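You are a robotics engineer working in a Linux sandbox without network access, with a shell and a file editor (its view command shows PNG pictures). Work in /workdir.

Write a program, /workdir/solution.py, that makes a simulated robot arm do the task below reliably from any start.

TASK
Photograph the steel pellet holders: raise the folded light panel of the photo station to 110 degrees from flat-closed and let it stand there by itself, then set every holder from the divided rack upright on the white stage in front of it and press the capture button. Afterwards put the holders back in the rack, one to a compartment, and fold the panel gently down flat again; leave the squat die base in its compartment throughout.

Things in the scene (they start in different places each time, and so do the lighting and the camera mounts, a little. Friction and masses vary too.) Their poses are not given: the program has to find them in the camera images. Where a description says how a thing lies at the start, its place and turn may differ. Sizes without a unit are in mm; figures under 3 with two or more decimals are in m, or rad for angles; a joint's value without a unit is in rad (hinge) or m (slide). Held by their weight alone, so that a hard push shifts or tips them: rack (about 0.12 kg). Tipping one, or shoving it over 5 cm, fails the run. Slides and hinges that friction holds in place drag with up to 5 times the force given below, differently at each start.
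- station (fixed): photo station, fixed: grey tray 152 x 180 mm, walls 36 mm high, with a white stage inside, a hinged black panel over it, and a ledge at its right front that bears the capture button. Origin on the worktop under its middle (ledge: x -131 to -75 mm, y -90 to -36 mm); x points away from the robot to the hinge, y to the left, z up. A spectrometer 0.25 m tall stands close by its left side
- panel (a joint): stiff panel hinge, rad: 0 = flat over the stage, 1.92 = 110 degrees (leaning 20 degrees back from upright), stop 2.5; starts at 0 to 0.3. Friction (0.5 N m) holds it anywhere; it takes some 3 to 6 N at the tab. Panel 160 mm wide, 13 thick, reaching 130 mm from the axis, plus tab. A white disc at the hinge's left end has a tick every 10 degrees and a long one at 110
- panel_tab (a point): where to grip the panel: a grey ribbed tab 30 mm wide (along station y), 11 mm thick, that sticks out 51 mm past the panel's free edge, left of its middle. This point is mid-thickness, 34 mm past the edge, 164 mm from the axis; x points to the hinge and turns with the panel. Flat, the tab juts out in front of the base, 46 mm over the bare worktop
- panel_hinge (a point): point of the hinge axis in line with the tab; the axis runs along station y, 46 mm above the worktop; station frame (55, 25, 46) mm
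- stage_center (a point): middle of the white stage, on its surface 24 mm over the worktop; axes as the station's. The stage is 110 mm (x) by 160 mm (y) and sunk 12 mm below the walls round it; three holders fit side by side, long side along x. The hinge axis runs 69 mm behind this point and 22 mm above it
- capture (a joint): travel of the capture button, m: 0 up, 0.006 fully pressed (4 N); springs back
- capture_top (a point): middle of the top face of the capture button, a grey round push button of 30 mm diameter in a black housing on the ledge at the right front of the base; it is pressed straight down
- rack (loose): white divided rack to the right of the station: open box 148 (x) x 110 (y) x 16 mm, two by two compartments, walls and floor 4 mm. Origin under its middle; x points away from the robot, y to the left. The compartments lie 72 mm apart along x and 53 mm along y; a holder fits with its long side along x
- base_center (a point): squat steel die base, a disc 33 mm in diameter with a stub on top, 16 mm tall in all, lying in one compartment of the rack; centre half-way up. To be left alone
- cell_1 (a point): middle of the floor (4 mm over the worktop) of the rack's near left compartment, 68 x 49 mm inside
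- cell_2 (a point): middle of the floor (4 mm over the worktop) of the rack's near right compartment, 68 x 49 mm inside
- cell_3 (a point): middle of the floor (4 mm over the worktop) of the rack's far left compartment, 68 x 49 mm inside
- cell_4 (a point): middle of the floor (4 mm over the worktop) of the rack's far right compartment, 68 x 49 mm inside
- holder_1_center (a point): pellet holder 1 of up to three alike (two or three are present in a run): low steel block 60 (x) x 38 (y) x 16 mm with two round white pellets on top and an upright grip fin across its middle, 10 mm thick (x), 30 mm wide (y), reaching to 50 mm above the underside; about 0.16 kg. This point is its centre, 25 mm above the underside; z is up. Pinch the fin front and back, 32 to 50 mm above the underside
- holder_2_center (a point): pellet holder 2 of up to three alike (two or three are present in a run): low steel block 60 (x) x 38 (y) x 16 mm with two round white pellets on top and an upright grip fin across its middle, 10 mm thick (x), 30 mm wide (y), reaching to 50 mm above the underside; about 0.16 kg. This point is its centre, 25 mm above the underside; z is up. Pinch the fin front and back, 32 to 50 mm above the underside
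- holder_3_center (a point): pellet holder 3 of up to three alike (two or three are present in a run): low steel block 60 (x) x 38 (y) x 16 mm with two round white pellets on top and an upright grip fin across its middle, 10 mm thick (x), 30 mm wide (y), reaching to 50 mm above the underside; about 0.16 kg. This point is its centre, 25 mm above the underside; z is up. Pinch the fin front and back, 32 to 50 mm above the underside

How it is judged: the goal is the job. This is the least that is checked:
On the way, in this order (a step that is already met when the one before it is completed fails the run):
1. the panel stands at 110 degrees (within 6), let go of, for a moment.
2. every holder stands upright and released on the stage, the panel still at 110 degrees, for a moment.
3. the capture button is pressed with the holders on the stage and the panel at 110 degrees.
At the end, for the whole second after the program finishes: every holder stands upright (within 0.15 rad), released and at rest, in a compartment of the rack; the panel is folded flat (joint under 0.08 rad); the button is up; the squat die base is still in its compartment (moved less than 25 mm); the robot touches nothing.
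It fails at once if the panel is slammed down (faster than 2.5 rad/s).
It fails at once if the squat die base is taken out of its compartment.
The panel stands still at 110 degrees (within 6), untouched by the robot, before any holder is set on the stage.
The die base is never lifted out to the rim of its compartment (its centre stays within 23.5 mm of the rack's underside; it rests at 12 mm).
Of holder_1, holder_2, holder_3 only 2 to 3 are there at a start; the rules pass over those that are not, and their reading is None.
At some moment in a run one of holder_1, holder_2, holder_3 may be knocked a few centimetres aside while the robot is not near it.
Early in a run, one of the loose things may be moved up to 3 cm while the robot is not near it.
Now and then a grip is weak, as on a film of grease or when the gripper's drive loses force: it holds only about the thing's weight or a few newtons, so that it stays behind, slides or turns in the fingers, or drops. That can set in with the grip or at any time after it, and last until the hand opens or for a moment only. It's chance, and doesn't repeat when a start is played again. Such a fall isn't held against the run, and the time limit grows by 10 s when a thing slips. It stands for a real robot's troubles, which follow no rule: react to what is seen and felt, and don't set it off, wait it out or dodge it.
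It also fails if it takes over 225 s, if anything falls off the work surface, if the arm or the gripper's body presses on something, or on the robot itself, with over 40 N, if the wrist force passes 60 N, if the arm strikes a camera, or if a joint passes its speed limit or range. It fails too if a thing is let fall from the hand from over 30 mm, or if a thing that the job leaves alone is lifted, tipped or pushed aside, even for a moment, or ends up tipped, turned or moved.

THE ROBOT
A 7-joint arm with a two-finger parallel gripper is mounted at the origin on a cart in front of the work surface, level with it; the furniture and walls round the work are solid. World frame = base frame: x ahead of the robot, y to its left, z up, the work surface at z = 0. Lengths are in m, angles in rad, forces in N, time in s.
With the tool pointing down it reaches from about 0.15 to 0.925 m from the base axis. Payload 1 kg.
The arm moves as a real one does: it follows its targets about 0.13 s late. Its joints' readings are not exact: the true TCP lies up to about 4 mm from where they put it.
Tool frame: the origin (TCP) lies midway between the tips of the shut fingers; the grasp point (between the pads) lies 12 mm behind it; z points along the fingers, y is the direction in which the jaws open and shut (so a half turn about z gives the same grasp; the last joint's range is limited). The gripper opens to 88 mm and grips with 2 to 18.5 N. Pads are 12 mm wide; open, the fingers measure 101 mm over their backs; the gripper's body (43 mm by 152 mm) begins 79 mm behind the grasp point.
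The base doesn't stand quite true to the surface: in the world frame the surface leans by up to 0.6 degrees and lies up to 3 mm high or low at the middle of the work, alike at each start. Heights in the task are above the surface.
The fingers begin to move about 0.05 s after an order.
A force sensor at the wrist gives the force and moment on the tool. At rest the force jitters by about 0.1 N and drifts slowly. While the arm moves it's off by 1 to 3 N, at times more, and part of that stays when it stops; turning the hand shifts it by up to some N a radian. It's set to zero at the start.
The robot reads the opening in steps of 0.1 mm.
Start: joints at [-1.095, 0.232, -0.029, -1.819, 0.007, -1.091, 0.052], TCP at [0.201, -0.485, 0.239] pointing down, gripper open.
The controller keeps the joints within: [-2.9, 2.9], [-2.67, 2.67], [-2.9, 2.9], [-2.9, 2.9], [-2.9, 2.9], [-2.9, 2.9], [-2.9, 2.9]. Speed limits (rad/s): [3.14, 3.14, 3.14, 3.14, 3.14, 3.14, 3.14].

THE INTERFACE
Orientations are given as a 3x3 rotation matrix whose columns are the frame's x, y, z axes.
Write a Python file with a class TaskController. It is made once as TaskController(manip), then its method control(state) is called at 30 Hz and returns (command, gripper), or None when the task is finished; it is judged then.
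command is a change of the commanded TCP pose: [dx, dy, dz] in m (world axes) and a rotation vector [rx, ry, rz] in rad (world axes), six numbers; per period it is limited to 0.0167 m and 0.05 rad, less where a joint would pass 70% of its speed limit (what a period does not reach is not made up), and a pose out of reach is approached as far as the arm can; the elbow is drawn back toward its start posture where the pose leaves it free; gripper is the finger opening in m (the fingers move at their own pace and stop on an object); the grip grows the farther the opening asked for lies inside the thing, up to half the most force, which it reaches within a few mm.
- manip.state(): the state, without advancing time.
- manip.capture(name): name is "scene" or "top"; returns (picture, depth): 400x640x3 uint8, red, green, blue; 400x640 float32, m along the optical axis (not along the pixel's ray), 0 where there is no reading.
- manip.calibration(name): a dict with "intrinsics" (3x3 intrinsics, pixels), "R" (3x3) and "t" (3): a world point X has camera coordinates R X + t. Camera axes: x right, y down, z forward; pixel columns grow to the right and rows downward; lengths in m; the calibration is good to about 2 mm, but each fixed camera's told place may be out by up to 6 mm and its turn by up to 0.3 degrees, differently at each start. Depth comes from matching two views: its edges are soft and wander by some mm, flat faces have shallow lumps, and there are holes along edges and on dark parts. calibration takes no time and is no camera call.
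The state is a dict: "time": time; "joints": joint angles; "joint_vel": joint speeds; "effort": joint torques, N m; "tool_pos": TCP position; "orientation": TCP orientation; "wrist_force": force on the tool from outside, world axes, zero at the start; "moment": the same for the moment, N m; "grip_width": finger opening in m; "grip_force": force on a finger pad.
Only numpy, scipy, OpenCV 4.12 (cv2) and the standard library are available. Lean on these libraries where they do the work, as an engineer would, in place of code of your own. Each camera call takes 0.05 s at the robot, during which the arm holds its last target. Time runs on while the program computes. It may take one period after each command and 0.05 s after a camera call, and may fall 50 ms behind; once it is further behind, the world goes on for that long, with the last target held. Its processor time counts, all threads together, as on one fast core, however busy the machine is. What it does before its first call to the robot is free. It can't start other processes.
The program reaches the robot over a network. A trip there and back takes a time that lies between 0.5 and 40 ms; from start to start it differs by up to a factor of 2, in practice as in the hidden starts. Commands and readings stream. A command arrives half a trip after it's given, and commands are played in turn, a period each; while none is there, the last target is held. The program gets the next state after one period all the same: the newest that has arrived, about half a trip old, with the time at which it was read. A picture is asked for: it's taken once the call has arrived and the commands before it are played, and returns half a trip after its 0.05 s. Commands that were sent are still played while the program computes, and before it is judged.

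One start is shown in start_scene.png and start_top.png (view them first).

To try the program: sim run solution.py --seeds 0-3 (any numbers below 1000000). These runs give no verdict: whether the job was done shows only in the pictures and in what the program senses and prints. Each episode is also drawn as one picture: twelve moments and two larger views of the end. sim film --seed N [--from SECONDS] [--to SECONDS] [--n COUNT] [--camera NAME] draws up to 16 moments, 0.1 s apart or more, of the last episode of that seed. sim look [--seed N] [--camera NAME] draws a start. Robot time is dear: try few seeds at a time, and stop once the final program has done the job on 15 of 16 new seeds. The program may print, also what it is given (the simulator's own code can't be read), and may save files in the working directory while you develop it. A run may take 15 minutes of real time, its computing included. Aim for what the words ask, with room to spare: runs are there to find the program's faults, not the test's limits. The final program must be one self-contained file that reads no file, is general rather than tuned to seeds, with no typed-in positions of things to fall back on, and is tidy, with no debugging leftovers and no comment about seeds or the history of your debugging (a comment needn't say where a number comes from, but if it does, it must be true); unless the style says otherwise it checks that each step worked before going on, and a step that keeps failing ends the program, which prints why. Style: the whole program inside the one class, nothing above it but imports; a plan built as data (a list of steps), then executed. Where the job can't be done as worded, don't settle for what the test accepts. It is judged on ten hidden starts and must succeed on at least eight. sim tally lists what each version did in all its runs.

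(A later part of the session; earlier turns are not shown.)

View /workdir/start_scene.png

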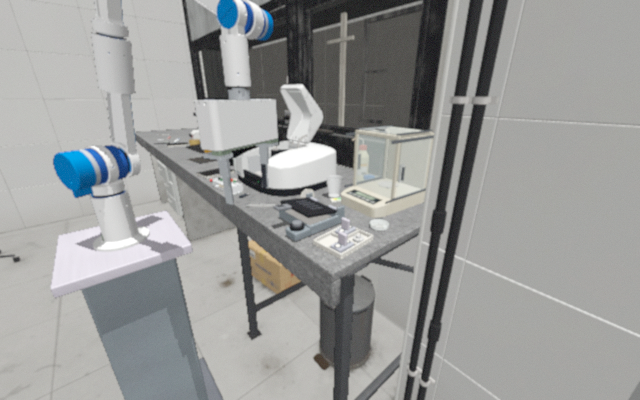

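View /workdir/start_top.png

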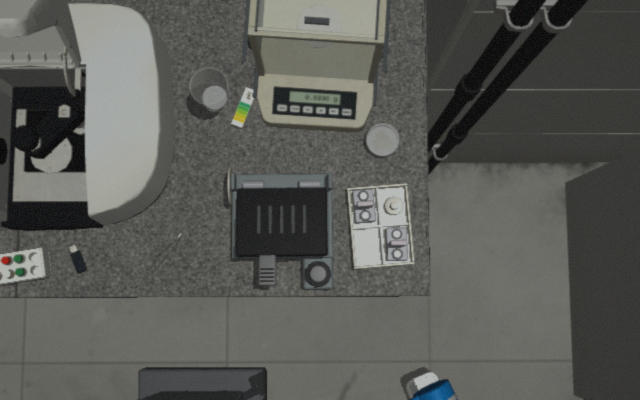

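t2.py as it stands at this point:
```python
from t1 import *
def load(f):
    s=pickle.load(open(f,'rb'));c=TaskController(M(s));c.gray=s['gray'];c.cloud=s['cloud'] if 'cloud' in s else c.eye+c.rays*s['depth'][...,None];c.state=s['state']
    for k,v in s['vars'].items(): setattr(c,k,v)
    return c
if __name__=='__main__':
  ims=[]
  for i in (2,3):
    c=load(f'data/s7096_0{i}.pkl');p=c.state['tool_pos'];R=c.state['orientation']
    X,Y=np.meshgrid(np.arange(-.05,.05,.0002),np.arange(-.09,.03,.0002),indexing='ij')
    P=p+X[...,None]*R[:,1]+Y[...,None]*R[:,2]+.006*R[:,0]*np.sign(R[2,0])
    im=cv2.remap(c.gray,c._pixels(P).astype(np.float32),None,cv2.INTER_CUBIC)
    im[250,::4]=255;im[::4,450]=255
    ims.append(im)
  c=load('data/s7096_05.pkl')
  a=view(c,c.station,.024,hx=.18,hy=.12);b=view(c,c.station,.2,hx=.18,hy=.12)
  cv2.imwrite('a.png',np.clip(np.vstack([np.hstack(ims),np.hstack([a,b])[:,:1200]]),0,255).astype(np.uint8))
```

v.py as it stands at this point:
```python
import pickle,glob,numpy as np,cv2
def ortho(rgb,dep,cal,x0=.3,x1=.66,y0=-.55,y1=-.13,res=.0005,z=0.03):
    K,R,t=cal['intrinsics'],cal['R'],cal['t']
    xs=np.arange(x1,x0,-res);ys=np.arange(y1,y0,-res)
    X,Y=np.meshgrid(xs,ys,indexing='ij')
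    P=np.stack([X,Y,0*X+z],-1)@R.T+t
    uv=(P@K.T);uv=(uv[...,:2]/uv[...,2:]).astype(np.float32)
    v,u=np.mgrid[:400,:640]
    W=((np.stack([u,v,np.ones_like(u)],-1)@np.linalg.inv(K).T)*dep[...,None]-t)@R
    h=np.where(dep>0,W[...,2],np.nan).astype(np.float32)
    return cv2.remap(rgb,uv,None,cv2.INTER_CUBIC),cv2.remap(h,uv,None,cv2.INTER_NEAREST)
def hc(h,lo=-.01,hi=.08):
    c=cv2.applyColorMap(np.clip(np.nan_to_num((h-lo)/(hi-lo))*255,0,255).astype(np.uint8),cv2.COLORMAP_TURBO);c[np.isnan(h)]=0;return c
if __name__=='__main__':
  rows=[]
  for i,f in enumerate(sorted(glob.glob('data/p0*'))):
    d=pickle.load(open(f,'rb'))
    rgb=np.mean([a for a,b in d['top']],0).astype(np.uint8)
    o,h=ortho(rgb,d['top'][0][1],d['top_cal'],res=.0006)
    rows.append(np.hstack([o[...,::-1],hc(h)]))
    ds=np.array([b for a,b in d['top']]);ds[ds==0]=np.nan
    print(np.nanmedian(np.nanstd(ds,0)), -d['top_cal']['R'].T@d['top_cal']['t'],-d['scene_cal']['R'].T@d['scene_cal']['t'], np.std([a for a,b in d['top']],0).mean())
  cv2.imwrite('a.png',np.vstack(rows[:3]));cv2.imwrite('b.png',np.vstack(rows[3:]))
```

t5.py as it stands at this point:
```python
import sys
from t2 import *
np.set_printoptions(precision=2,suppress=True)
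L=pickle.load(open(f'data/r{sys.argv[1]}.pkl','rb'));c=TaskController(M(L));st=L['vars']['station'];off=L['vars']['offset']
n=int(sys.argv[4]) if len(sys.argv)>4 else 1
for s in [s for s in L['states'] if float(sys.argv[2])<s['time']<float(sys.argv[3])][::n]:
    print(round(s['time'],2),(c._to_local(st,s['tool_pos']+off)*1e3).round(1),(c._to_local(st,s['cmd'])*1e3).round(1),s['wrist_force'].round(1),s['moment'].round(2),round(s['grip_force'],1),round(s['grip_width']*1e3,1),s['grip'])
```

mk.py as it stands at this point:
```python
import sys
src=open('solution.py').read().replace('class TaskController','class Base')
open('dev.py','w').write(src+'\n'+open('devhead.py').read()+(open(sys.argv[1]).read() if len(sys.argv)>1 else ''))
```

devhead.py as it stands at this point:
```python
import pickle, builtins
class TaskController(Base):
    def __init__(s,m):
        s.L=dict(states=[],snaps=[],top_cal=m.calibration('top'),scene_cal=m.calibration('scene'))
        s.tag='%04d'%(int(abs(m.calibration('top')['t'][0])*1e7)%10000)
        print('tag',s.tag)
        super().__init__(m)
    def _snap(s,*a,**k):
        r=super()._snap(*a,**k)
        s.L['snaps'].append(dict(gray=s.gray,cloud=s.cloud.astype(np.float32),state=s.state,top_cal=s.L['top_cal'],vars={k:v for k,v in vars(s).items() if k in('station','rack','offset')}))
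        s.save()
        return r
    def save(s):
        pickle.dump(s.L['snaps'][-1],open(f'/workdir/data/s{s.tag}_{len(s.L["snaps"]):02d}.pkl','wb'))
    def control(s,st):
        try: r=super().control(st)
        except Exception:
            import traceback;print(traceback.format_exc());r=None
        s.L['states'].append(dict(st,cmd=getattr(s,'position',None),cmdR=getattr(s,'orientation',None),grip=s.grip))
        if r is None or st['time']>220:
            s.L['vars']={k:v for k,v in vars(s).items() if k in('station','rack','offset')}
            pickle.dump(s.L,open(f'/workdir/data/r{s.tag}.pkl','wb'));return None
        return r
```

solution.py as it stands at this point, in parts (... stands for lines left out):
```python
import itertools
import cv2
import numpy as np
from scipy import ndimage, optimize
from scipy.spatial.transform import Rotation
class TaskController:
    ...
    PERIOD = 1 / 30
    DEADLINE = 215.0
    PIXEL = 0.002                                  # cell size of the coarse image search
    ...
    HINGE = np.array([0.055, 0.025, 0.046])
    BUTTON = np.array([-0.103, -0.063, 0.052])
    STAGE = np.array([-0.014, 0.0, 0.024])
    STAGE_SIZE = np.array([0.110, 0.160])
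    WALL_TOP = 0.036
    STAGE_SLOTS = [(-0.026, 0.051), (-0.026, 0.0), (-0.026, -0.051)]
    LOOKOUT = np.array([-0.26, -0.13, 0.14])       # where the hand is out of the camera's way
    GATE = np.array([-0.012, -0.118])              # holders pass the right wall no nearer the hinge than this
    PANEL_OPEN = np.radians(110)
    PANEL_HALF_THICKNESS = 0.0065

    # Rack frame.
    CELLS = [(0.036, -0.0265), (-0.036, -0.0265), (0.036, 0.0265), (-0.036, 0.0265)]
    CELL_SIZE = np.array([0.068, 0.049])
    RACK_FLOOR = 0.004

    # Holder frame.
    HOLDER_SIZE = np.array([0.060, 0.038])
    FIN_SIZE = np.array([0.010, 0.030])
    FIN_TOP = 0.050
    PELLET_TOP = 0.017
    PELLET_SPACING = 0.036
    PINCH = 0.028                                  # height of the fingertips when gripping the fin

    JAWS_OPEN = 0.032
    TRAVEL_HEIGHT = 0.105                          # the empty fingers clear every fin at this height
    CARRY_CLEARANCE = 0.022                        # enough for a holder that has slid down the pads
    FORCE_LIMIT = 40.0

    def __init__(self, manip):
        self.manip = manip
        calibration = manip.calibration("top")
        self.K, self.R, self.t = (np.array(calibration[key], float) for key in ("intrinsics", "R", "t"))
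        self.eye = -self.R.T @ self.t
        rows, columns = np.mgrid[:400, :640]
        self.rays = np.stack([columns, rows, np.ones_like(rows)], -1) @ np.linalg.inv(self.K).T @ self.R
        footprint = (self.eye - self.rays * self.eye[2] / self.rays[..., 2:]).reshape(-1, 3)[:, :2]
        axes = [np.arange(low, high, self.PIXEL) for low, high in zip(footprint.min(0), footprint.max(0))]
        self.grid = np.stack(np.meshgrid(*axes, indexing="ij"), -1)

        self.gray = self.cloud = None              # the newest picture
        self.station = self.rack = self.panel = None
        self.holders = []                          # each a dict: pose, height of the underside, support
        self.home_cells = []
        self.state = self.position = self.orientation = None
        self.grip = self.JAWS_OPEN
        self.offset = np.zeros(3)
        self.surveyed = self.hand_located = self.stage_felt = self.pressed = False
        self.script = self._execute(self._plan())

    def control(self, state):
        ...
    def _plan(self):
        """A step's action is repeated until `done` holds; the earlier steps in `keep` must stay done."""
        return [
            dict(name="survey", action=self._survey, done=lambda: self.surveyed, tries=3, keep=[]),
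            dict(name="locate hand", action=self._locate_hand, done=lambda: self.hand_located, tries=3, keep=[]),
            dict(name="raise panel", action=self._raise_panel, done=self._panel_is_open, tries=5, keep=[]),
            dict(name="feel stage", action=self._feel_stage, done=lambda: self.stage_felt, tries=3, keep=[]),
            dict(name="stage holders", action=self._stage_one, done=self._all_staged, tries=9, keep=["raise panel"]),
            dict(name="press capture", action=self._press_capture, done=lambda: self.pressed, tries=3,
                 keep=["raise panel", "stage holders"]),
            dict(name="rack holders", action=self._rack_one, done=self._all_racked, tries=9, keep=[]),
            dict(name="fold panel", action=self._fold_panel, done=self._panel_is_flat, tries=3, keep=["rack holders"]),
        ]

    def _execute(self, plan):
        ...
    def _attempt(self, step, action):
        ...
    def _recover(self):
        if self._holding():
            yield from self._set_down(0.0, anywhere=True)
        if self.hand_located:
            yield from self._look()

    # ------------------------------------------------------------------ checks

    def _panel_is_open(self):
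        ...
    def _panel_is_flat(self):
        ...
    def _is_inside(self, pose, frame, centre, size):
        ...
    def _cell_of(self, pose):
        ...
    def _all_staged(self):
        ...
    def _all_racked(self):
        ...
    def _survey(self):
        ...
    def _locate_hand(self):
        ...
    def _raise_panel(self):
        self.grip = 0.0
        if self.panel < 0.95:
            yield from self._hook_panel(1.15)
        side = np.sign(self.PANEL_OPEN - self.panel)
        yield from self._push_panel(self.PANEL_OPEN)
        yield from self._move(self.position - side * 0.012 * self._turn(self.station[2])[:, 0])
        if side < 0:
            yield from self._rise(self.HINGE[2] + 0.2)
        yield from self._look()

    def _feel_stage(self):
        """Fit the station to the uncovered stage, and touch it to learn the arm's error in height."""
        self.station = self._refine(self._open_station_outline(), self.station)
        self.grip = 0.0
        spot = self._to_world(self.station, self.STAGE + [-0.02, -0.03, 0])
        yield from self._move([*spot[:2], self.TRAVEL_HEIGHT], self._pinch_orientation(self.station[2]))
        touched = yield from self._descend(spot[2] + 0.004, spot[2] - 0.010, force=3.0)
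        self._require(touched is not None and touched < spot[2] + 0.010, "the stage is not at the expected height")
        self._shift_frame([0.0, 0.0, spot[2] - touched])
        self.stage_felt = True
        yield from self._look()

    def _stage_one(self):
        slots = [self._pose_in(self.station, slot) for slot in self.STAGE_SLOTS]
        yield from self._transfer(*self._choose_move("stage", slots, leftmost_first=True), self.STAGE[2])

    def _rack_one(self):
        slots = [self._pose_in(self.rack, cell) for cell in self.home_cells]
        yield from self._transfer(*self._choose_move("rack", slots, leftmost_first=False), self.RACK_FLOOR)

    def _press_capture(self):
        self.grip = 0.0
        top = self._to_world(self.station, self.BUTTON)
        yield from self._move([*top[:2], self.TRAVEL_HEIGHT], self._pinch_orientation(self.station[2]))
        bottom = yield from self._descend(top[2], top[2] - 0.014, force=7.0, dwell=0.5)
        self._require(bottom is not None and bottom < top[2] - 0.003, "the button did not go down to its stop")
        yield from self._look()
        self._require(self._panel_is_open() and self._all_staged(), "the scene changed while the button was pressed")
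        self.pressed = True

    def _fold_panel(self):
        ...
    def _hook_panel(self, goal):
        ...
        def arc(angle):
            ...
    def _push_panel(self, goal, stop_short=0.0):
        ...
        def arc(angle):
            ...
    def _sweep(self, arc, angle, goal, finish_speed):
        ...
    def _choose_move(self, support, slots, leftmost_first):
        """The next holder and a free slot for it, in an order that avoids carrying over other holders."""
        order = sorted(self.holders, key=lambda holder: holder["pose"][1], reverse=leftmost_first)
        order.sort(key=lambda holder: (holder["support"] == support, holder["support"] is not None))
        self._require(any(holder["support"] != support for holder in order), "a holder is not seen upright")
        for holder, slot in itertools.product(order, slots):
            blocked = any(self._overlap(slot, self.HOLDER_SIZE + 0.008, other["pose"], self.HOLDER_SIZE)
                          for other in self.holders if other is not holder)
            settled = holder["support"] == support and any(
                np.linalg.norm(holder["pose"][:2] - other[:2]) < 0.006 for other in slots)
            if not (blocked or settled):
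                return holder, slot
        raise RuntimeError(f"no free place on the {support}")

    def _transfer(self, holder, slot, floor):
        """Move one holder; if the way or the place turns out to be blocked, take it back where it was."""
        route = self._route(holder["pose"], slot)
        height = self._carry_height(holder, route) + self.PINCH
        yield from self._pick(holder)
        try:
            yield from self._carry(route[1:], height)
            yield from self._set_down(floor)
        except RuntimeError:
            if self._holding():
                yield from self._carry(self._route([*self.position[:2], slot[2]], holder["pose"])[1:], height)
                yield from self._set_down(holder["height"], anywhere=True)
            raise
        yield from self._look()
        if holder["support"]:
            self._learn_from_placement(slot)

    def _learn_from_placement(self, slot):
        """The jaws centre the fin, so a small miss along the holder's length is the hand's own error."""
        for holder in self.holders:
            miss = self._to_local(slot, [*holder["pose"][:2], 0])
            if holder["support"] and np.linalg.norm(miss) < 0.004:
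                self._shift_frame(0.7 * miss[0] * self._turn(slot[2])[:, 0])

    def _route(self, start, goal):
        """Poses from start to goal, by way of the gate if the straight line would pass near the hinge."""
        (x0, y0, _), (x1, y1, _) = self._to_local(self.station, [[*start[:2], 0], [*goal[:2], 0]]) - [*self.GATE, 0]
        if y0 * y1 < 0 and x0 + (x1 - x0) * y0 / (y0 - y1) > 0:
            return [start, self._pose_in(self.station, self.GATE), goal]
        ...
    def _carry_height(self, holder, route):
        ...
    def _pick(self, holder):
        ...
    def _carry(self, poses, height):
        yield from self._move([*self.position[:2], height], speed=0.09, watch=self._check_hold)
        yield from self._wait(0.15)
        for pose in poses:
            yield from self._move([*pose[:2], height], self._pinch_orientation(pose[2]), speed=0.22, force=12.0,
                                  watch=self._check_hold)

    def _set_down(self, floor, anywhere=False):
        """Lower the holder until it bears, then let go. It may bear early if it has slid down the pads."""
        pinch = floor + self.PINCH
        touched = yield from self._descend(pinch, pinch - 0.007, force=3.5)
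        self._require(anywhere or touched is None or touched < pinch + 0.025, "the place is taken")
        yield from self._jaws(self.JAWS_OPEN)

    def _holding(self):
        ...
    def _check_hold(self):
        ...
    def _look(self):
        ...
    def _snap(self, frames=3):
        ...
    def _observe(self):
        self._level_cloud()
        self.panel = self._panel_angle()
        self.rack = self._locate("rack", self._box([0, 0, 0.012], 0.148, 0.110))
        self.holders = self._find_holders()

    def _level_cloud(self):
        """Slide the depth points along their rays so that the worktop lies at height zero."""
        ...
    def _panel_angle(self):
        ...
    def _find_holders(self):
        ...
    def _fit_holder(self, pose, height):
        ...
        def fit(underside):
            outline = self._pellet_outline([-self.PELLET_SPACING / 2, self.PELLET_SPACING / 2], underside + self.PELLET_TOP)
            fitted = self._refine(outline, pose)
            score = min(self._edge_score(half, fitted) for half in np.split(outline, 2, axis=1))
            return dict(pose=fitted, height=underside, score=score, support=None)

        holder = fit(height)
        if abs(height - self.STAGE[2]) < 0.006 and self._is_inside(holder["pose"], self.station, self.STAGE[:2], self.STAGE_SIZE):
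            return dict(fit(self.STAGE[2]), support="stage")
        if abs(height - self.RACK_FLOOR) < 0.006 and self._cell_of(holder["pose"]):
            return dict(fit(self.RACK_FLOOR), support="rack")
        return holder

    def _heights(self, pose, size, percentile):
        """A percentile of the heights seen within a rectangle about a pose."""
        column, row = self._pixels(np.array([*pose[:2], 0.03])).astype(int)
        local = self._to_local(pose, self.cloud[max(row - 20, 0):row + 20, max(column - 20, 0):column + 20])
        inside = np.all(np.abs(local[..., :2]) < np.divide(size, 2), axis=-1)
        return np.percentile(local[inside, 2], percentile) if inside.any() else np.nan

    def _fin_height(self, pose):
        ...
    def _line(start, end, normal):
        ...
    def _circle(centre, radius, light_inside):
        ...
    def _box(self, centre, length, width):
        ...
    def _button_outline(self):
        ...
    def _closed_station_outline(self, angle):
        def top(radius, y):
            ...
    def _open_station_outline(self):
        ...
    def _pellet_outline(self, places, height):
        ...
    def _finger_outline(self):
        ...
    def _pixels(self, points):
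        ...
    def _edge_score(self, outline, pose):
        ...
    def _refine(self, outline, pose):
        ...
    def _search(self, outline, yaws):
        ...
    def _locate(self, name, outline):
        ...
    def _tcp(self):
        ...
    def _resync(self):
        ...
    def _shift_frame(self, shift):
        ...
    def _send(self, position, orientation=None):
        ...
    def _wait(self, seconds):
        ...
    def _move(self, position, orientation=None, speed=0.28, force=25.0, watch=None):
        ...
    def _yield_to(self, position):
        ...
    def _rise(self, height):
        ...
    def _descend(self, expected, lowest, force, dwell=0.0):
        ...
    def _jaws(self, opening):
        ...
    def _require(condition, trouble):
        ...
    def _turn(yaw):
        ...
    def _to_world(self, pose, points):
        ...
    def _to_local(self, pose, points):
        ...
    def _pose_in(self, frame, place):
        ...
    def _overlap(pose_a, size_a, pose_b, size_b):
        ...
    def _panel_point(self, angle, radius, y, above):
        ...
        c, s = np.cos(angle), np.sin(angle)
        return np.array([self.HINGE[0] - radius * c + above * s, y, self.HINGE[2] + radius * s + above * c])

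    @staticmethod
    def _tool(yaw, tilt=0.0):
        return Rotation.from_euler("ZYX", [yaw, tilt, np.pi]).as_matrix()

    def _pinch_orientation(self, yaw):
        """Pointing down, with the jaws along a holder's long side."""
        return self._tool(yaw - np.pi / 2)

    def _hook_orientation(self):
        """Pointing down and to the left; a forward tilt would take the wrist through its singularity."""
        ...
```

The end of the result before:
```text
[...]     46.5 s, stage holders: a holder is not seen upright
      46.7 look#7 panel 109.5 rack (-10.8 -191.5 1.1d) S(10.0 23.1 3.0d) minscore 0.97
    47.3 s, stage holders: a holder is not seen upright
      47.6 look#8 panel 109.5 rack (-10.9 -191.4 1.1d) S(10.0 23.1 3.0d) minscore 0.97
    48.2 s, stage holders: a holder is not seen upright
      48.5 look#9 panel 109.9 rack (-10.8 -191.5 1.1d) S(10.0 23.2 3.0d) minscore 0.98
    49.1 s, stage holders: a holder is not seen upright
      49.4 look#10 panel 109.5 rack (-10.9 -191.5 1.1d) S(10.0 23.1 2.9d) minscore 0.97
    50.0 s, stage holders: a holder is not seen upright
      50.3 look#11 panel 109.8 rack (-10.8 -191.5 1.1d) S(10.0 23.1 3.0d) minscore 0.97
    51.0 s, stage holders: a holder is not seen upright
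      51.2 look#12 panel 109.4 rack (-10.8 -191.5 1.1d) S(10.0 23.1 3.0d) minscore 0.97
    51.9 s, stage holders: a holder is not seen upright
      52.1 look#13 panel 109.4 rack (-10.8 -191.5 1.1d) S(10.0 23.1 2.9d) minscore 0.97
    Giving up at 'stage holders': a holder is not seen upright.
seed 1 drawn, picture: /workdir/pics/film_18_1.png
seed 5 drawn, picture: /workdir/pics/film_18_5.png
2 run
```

```bash
cd /workdir; python3 - <<'E'
s=open('devhead.py').read()
s=s.replace("pickle.dump(s.L,open","pickle.dump(dict(s.L,snaps=[]),open")
open('devhead.py','w').write(s)
E
cat > t6.py <<'E'
import sys
from t2 import *
from v import hc
rows=[]
for f in sys.argv[1:]:
    c=load(f'data/s{f}.pkl');c._observe();p=c._pose_in(c.station,(-.02,-.08))
    g=view(c,p,.03,hx=.11,hy=.18,res=.0005);h=view(c,p,.03,hx=.11,hy=.18,res=.0005,img=c.cloud[...,2])
    rows.append(np.hstack([cv2.cvtColor(np.clip(g,0,255).astype(np.uint8),cv2.COLOR_GRAY2BGR),hc(h,0,.08)]))
    print(f,[(c._to_local(c.station,[*h['pose'][:2],0])[:2].round(3),h['support'],round(h['height'],3),round(float(h['score']),2)) for h in c.holders])
cv2.imwrite('a.png',np.vstack(rows))
E
python3 t6.py 4748_10 4748_12 8322_06; python3 t5.py 8322 30.2 31.6 2;  python3 t5.py 8322 41.3 42.6 2
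```

View /workdir/a.png

```text
4748_10 [(array([-0.009,  0.058]), 'stage', np.float64(0.024), 0.95), (array([ 0.031, -0.15 ]), None, np.float64(0.01), 0.9), (array([ 0.038, -0.213]), 'rack', 0.004, 0.88)]
4748_12 [(array([ 0.031, -0.151]), 'rack', 0.004, 0.89), (array([ 0.038, -0.213]), 'rack', 0.004, 0.88)]
8322_06 [(array([0.008, 0.049]), 'stage', np.float64(0.024), 0.99)]
30.21 [   1.8 -136.5   86.2] [ -10.6 -119.8   86. ] [ 1.3  0.6 -0.9] [ 0.02 -0.13 -0.06] 9.2 9.9 0.0
30.27 [  -3.9 -129.    86.3] [ -12. -118.   86.] [ 1.7  0.1 -0.7] [ 0.02 -0.07 -0.05] 9.2 9.9 0.0
30.34 [  -8.3 -122.9   86.4] [ -11.8 -116.4   86. ] [ 1.1  0.7 -1.1] [ 0.05 -0.07 -0.04] 9.2 9.9 0.0
30.41 [ -10.8 -119.1   86.4] [ -11.3 -111.9   86. ] [ 0.5  0.5 -1.4] [ 0.02 -0.07 -0.04] 9.2 9.9 0.0
30.48 [ -11.2 -116.9   86.4] [ -10.4 -104.8   86. ] [ 1.1 -0.2 -1.4] [-0.02 -0.09 -0.05] 9.2 9.9 0.0
30.54 [ -10.8 -113.9   86.2] [ -9.3 -95.5  86. ] [ 1.8 -0.  -1.2] [-0.03 -0.08 -0.04] 9.2 9.9 0.0
30.61 [ -10.4 -108.7   86. ] [ -8.  -84.5  86. ] [ 1.8 -0.  -0.3] [-0.05 -0.08 -0.03] 9.2 9.9 0.0
30.68 [  -9.7 -100.9   85.9] [ -6.6 -72.   86. ] [ 1.7  0.6 -0.9] [-0.04 -0.07 -0.02] 9.2 9.9 0.0
30.74 [ -8.7 -90.8  85.8] [ -5.  -58.5  86. ] [ 2.8  0.2 -1.2] [-0.03 -0.07 -0.03] 9.2 9.9 0.0
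30.81 [ -7.4 -79.2  85.9] [ -3.3 -44.3  86. ] [ 2.3  0.5 -0. ] [-0.02 -0.1  -0.03] 9.2 9.9 0.0
30.88 [ -6.  -66.5  86. ] [ -1.6 -29.9  86. ] [ 1.5 -0.3 -0.5] [-0.03 -0.1  -0.04] 9.2 9.9 0.0
30.94 [ -4.5 -52.9  86. ] [  0.1 -15.5  86. ] [ 0.7 -0.4 -1.5] [-0.   -0.08 -0.05] 9.2 9.9 0.0
31.01 [ -3.  -39.2  86.1] [ 1.8 -1.6 86. ] [ 1.1 -0.8 -0.4] [-0.   -0.11 -0.03] 9.2 9.9 0.0
31.07 [ -1.4 -25.1  86.2] [ 3.3 11.4 86. ] [ 1.4 -0.2 -1.3] [ 0.01 -0.09 -0.03] 9.2 9.9 0.0
31.14 [  0.3 -10.9  86.2] [ 4.7 23.2 86. ] [1.7 0.4 0. ] [-0.   -0.09 -0.03] 9.2 9.9 0.0
31.21 [ 2.   2.7 86.2] [ 5.9 33.4 86. ] [ 1.2 -1.7 -2. ] [ 0.   -0.1  -0.02] 9.2 9.9 0.0
31.27 [ 3.5 15.3 86.2] [ 6.9 41.6 86. ] [ 1.1 -1.2 -2.1] [ 0.   -0.08 -0.03] 9.2 9.9 0.0
31.34 [ 4.8 26.6 86.2] [ 7.6 47.5 86. ] [ 2.9 -0.2 -1. ] [ 0.02 -0.1  -0.05] 9.2 9.9 0.0
31.41 [ 6.  36.1 86.2] [ 8.  50.6 86. ] [ 2.3  0.6 -2.2] [ 0.02 -0.09 -0.03] 9.2 9.9 0.0
31.48 [ 6.9 43.5 86.2] [ 8. 51. 86.] [ 2.3  0.6 -2. ] [ 0.03 -0.11 -0.04] 9.2 9.9 0.0
31.54 [ 7.5 48.3 86.1] [ 8. 51. 86.] [ 1.1 -0.3 -0.8] [ 0.03 -0.08 -0.02] 9.2 9.9 0.0
41.33 [  27.  -217.3   76.4] [  27.  -217.3   85.2] [ 0.8 -0.3 -1.1] [ 0.   -0.08 -0.01] 9.2 9.9 0.0
41.39 [  27.1 -217.3   80.6] [  27.  -217.3   86. ] [ 1.3  0.4 -1.1] [ 0.02 -0.07 -0.02] 9.2 9.9 0.0
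41.46 [  27.1 -217.4   83.7] [  27.  -217.3   86. ] [ 1.4  0.5 -1.5] [ 0.01 -0.08 -0.01] 9.2 9.9 0.0
41.52 [  27.1 -217.4   85.4] [  27.  -217.3   86. ] [ 1.3 -0.6 -1.4] [-0.   -0.07 -0.01] 9.2 9.9 0.0
41.59 [  27.  -217.3   85.8] [  26.2 -215.5   86. ] [ 1.3 -0.4 -1.8] [ 0.01 -0.08 -0.03] 9.2 9.9 0.0
41.66 [  27.  -217.3   85.9] [  24.1 -210.4   86. ] [ 1.  -0.1 -2. ] [-0.01 -0.06 -0.02] 9.2 9.9 0.0
41.73 [  26.9 -217.2   86.3] [  20.7 -202.5   86. ] [ 1.2 -0.6 -1.4] [-0.06 -0.09 -0.04] 9.2 9.9 0.0
41.79 [  25.8 -214.3   86.4] [  16.5 -192.5   86. ] [ 1.1 -1.1 -1.4] [-0.07 -0.08 -0.04] 9.2 9.9 0.0
41.86 [  23.3 -207.3   86.1] [  11.5 -180.8   86. ] [ 1.   0.6 -1. ] [-0.02 -0.09 -0.03] 9.2 9.9 0.0
41.92 [  19.4 -198.1   85.9] [   6.1 -168.    86. ] [ 2.1 -0.5 -0.9] [-0.01 -0.1  -0.04] 9.2 9.9 0.0
41.99 [  14.8 -187.3   85.9] [   0.5 -154.7   86. ] [ 1.  -1.  -1.1] [-0.02 -0.1  -0.03] 9.2 9.9 0.0
42.06 [   9.8 -175.2   86.1] [  -5.1 -141.3   86. ] [ 1.2 -0.5 -1.4] [-0.03 -0.09 -0.03] 9.2 9.9 0.0
42.12 [   4.5 -162.2   86.2] [ -10.5 -128.5   86. ] [ 0.5 -1.4 -1.4] [-0.01 -0.08 -0.03] 9.2 9.9 0.0
42.19 [  -1.1 -148.9   86.2] [ -15.5 -116.8   86. ] [ 1.1 -0.7 -0.5] [ 0.01 -0.11 -0.05] 9.2 9.9 0.0
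42.26 [  -6.6 -135.7   86.3] [ -19.7 -106.8   86. ] [ 0.4  0.3 -2. ] [-0.   -0.08 -0.03] 9.2 9.9 0.0
42.33 [ -11.8 -123.3   86.3] [-23.1 -98.9  86. ] [ 0.4  0.7 -1.7] [ 0.01 -0.08 -0.05] 9.2 9.9 0.0
42.39 [ -16.5 -112.2   86.4] [-25.2 -93.8  86. ] [ 2.2  0.6 -3. ] [ 0.02 -0.08 -0.02] 9.2 9.9 0.0
42.46 [ -20.3 -103.1   86.4] [-26. -92.  86.] [ 0.5  0.2 -2.9] [ 0.03 -0.09 -0.03] 9.2 9.9 0.0
42.52 [-23.2 -96.6  86.4] [-26. -92.  86.] [ 0.4  0.1 -1.6] [ 0.02 -0.08 -0.03] 9.2 9.9 0.0
42.59 [-24.9 -93.1  86.4] [-26. -92.  86.] [ 0.9  0.9 -1.6] [ 0.05 -0.07 -0.05] 9.2 9.9 0.0
```

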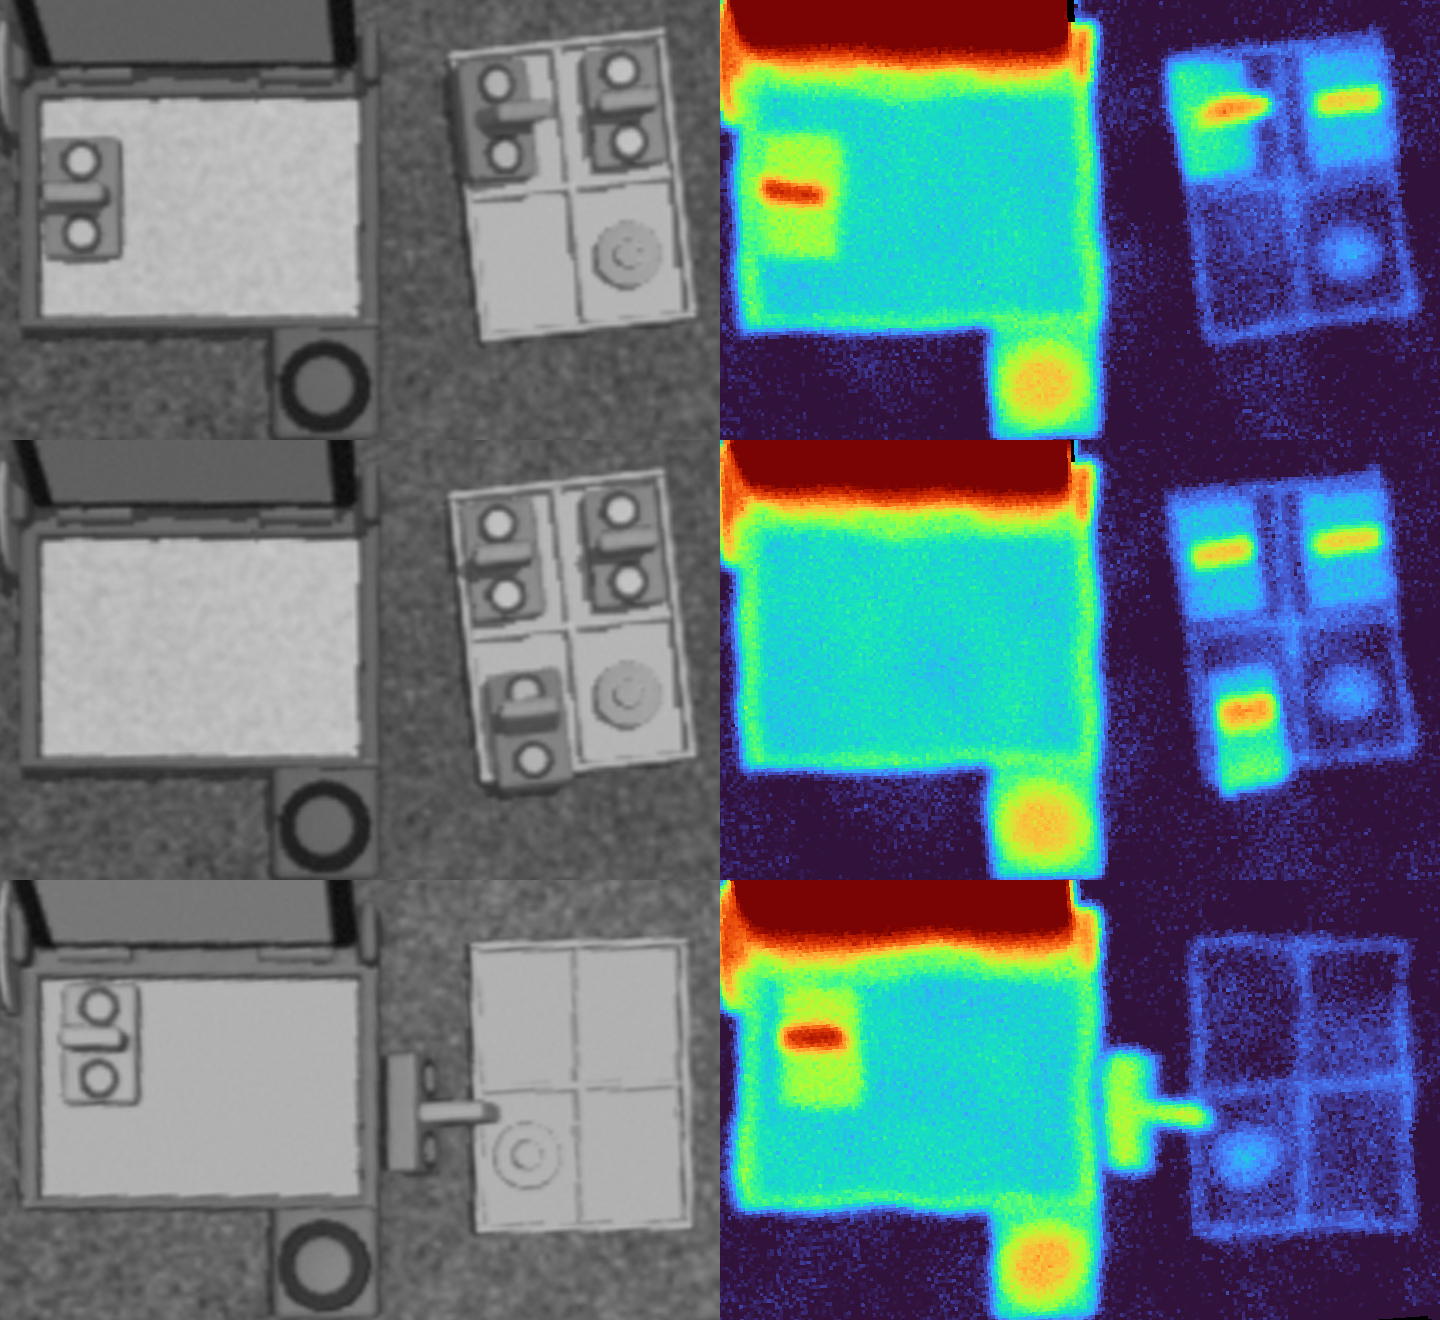

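```bash
cd /workdir; python3 - <<'E'
s=open('solution.py').read()
def rep(a,b):
    global s
    assert s.count(a)==1,a
    s=s.replace(a,b)
rep('''        self.station = self.rack''','''        self.background = None                     # heights seen with the panel up, less the holders
        self.station = self.rack''')
rep("each a dict: pose, height of the underside, support","each a dict: pose, height of the underside, roll, support")
rep('''        self.stage_felt = True
        yield from self._look()
''','''        yield from self._look()
        in_rack = self._covers(self.rack, self.RACK_SIZE + 0.01)
        self.background = np.where(in_rack, np.fmin(self.cloud[..., 2], self.RACK_TOP), self.cloud[..., 2])
''')
rep("self.hand_located = self.stage_felt = self.pressed","self.hand_located = self.pressed")
rep('''done=lambda: self.stage_felt, tries''','''done=lambda: self.background is not None, tries''')
rep('''    RACK_FLOOR = 0.004
''','''    RACK_SIZE = np.array([0.148, 0.110])
    RACK_FLOOR = 0.004
    RACK_TOP = 0.016
''')
rep("self._box([0, 0, 0.012], 0.148, 0.110)","self._box([0, 0, 0.012], *self.RACK_SIZE)")
rep('''    FIN_TOP = 0.050
''','''    BLOCK_TOP = 0.016
    FIN_TOP = 0.050
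''')
rep('''    JAWS_OPEN = 0.032
''','''    JAWS_OPEN = 0.032
    PAD_DEPTH = 0.012                              # from the fingertips back to the grasp point
    MAX_ROLL = 0.55                                # the most the hand tilts for a holder that lies askew
''')
rep("return dict(pose=fitted, height=underside, score=score, support=None)","return dict(pose=fitted, height=underside, roll=0.0, support=None, score=score)")
rep('''        self.holders = self._find_holders()
''','''        self.holders = self._find_holders()
        if len(self.holders) < len(self.home_cells) and self.background is not None:
            self.holders += self._find_fallen_holder()
''')
rep('''    def _heights(self''','''    def _find_fallen_holder(self):
        """Fit the holder's shape to whatever stands out of the background; for when its pellets do not show."""
        heights = self.cloud[..., 2]
        usable = np.isfinite(heights + self.background) & self._covers(self._pose_in(self.station, (-0.02, -0.1)), (0.26, 0.42))
        for holder in self.holders:
            usable &= ~self._covers(holder["pose"], self.HOLDER_SIZE + 0.01)
        raised = usable & (heights - self.background > 0.008) & (heights > 0.02) & (heights < 0.1)
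        labels, _ = ndimage.label(ndimage.binary_opening(raised))
        sizes = np.bincount(labels.ravel(), minlength=2)[1:]
        if sizes.max() < 60:
            return []
        blob = labels == sizes.argmax() + 1
        window = tuple(slice(max(int(middle) - 25, 0), int(middle) + 25) for middle in ndimage.center_of_mass(blob))
        rays, seen, usable = self.rays[window], heights[window], usable[window]
        ground = np.nan_to_num(np.fmin(seen, self.background[window]))

        def misfit(placement):
            model = cv2.GaussianBlur(np.fmax(self._holder_heights(placement, rays), ground), (0, 0), 1.3)
            return np.abs(model - seen)[usable].mean()

        def fit(placement, budget):
            simplex = placement + np.vstack([np.zeros(6), np.diag([0.006, 0.006, 0.006, 0.25, 0.2, 0.3])])
            return optimize.minimize(misfit, placement, method="Nelder-Mead",
                                     options=dict(initial_simplex=simplex, maxfev=budget, xatol=1e-3, fatol=1e-6))

        middle = [*self.cloud[blob, :2].mean(0), np.percentile(heights[blob], 95) - 0.022]
        rough = [fit(np.array([*middle, yaw, 0.0, roll]), 60)
                 for yaw in np.radians([-45, 0, 45, 90]) for roll in np.radians([-90, -45, 0, 45, 90])]
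        rough.sort(key=lambda result: result.fun)
        best = min((fit(result.x, 350) for result in rough[:4]), key=lambda result: result.fun)
        turn = Rotation.from_euler("ZYX", best.x[3:])
        if (turn.as_euler("ZYX")[0] + 1.2) % (2 * np.pi) > np.pi:
            turn = turn * Rotation.from_euler("z", np.pi)
        yaw, pitch, roll = turn.as_euler("ZYX")
        if best.fun > 0.6 * np.abs(ground - seen)[usable].mean() or abs(pitch) > 0.6 or abs(roll) > 2.0:
            return []
        x, y, z = best.x[:3] + turn.apply([0, 0, self.PINCH + self.PAD_DEPTH - self.FIN_TOP / 2])
        return [dict(pose=np.array([x, y, yaw]), height=z - self.PINCH - self.PAD_DEPTH, roll=roll, support=None)]

    def _holder_heights(self, placement, rays):
        """Heights at which rays meet a holder whose centre is at (x, y, z, yaw, pitch, roll); NaN on a miss."""
        turn = Rotation.from_euler("ZYX", placement[3:]).as_matrix()
        eye = (self.eye - placement[:3]) @ turn + [0, 0, self.FIN_TOP / 2]
        inverse = 1 / np.moveaxis(rays @ turn, -1, 0)
        depth = np.nan
        for size, top in ((self.HOLDER_SIZE, self.BLOCK_TOP), (self.FIN_SIZE, self.FIN_TOP)):
            low, high = ((corner - eye)[:, None, None] * inverse for corner in ([*-size / 2, 0], [*size / 2, top]))
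            enter, leave = np.minimum(low, high).max(0), np.maximum(low, high).min(0)
            depth = np.fmin(depth, np.where(enter < leave, enter, np.nan))
        return self.eye[2] + depth * rays[..., 2]

    def _covers(self, pose, size):
        """The pixels whose depth points lie within a rectangle about a pose."""
        return np.all(np.abs(self._to_local(pose, self.cloud)[..., :2]) < np.divide(size, 2), axis=-1)

    def _heights(self''')
a=s.index("    def _stage_one");b=s.index("    def _press_capture")
s=s[:a]+'''    def _stage_one(self):
        slots = [self._pose_in(self.station, slot) for slot in self.STAGE_SLOTS]
        yield from self._transfer(*self._choose_move("stage", slots, leftmost_first=True), self.STAGE[2])

    def _rack_one(self):
        if self._panel_is_open() and any(abs(holder["roll"]) > self.MAX_ROLL for holder in self.holders):
            yield from self._stage_one()           # the stage has room to stand a fallen holder up
            return
        slots = [self._pose_in(self.rack, cell) for cell in self.home_cells]
        yield from self._transfer(*self._choose_move("rack", slots, leftmost_first=False), self.RACK_FLOOR)

'''+s[b:]
rep('''        order.sort(key=lambda holder: (holder["support"] == support, holder["support"] is not None))
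        self._require(any(holder["support"] != support for holder in order), "a holder is not seen upright")''',
'''        order.sort(key=lambda holder: (holder["support"] == support, holder["support"] is not None, not holder["roll"]))
        self._require(any(holder["support"] != support for holder in order), "a holder is missing or cannot be gripped")''')
a=s.index("    def _transfer");b=s.index("    def _learn_from")
s=s[:a]+'''    def _transfer(self, holder, slot, floor):
        """Move one holder; if the way or the place turns out to be blocked, take it back where it was."""
        # One that lies on its side is gripped with the hand rolled one way and released with it rolled
        # the other, standing on a long edge from which it settles upright in the slot.
        pick_roll = np.clip(holder["roll"], -self.MAX_ROLL, self.MAX_ROLL)
        release_roll = np.clip(pick_roll - holder["roll"], -self.MAX_ROLL, self.MAX_ROLL)
        remaining_roll = holder["roll"] - pick_roll + release_roll
        aside = self.PAD_DEPTH * np.sin(release_roll) - (self.PINCH + self.PAD_DEPTH) * np.sin(remaining_roll)
        route = self._route(holder["pose"], self._pose_in(slot, (0.0, aside)))
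        height = self._carry_height(holder, route) + self.PINCH
        yield from self._pick(holder, pick_roll)
        try:
            yield from self._carry(route[1:], height, release_roll)
            yield from self._set_down(floor)
        except RuntimeError:
            if self._holding():
                yield from self._carry(self._route([*self.position[:2], slot[2]], holder["pose"])[1:], height, pick_roll)
                yield from self._set_down(holder["height"], anywhere=True)
            raise
        yield from self._look()
        if holder["support"]:
            self._learn_from_placement(slot)

'''+s[b:]
a=s.index("    def _pick");b=s.index("    def _set_down")
s=s[:a]+'''    def _pick(self, holder, roll):
        pose = holder["pose"]
        # At the back of the stage the hand leans away so that its body misses the raised panel.
        back = self._to_local(self.station, [*pose[:2], 0])[0] if holder["support"] == "stage" else 0.0
        lean = Rotation.from_rotvec(-np.clip(8 * back, 0, 0.1) * self._turn(self.station[2])[:, 1]).as_matrix()
        orientation = lean @ self._pinch_orientation(pose[2], roll)
        x, y, pinch = [*pose[:2], holder["height"] + self.PINCH + self.PAD_DEPTH] + self.PAD_DEPTH * orientation[:, 2]
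        self.grip = self.JAWS_OPEN
        yield from self._move([x, y, self.TRAVEL_HEIGHT], orientation)
        touched = yield from self._descend(pinch - 0.008, pinch, force=5.0)
        self._require(touched is None or touched < pinch + 0.008, "the fingers met something above the holder")
        yield from self._jaws(0.0)
        self._require(self._holding(), "the fin is not between the fingers")

    def _carry(self, poses, height, roll):
        yield from self._move([*self.position[:2], height], speed=0.09, watch=self._check_hold)
        yield from self._wait(0.15)
        for pose in poses:
            yield from self._move([*pose[:2], height], self._pinch_orientation(pose[2], roll), speed=0.22, force=15.0,
                                  watch=self._check_hold)

'''+s[b:]
a=s.index("    def _pinch_orientation")
s=s[:a]+'''    def _pinch_orientation(self, yaw, roll=0.0):
        """Pointing down with the jaws along a holder's long side; a positive roll points the fingers left."""
        return self._tool(yaw - np.pi / 2, roll)

    def _hook_orientation(self):
        """Pointing down and to the left; a forward tilt would take the wrist through its singularity."""
        return self._pinch_orientation(self.station[2], np.pi / 4)
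'''
open('solution.py','w').write(s)
E
cat > t7.py <<'E'
import sys
from t2 import *
np.set_printoptions(precision=3,suppress=True)
for f in sys.argv[1:]:
    r=load(f'data/s{f[:4]}_04.pkl');r._observe()
    c=load(f'data/s{f}.pkl');c.home_cells=r.holders
    c.background=np.where(r._covers(r.rack,r.RACK_SIZE+.01),np.fmin(r.cloud[...,2],.016),r.cloud[...,2])
    if f.endswith('_10') and f[0]=='4':
        fh=c._find_holders;c._find_holders=lambda:[h for h in fh() if h['support']]
    t=time.process_time();c._observe()
    print(f,[(c._to_local(c.station,[*h['pose'][:2],h['pose'][2]-c.station[2]]),round(h['height'],3),round(h['roll'],2)) for h in c.holders if not h['support']],time.process_time()-t)
E
python3 t7.py 4748_10 4748_12 4748_13 4748_14 8322_06 8322_07 8322_08 8322_09
```

```text
4748_10 [(array([ 0.034, -0.157,  0.166]), np.float64(0.007), np.float64(0.34))] 1.365554723
4748_12 [(array([-0.047, -0.163,  0.158]), np.float64(0.007), np.float64(0.0))] 1.3409908089999996
4748_13 [(array([-0.047, -0.163,  0.145]), np.float64(0.009), np.float64(-0.01))] 1.3408666259999995
4748_14 [(array([-0.047, -0.161,  0.17 ]), np.float64(0.009), np.float64(-0.02))] 1.3234129260000005
8322_06 [(array([-0.027, -0.135, -0.025]), np.float64(-0.009), np.float64(1.19))] 1.2863219440000009
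8322_07 [(array([-0.027, -0.136,  0.006]), np.float64(-0.009), np.float64(1.21))] 1.3070517979999998
8322_08 [(array([-0.026, -0.136, -0.012]), np.float64(-0.01), np.float64(1.21))] 1.3239655280000004
8322_09 [(array([-0.027, -0.136,  0.006]), np.float64(-0.01), np.float64(1.21))] 1.2853083430000005
```

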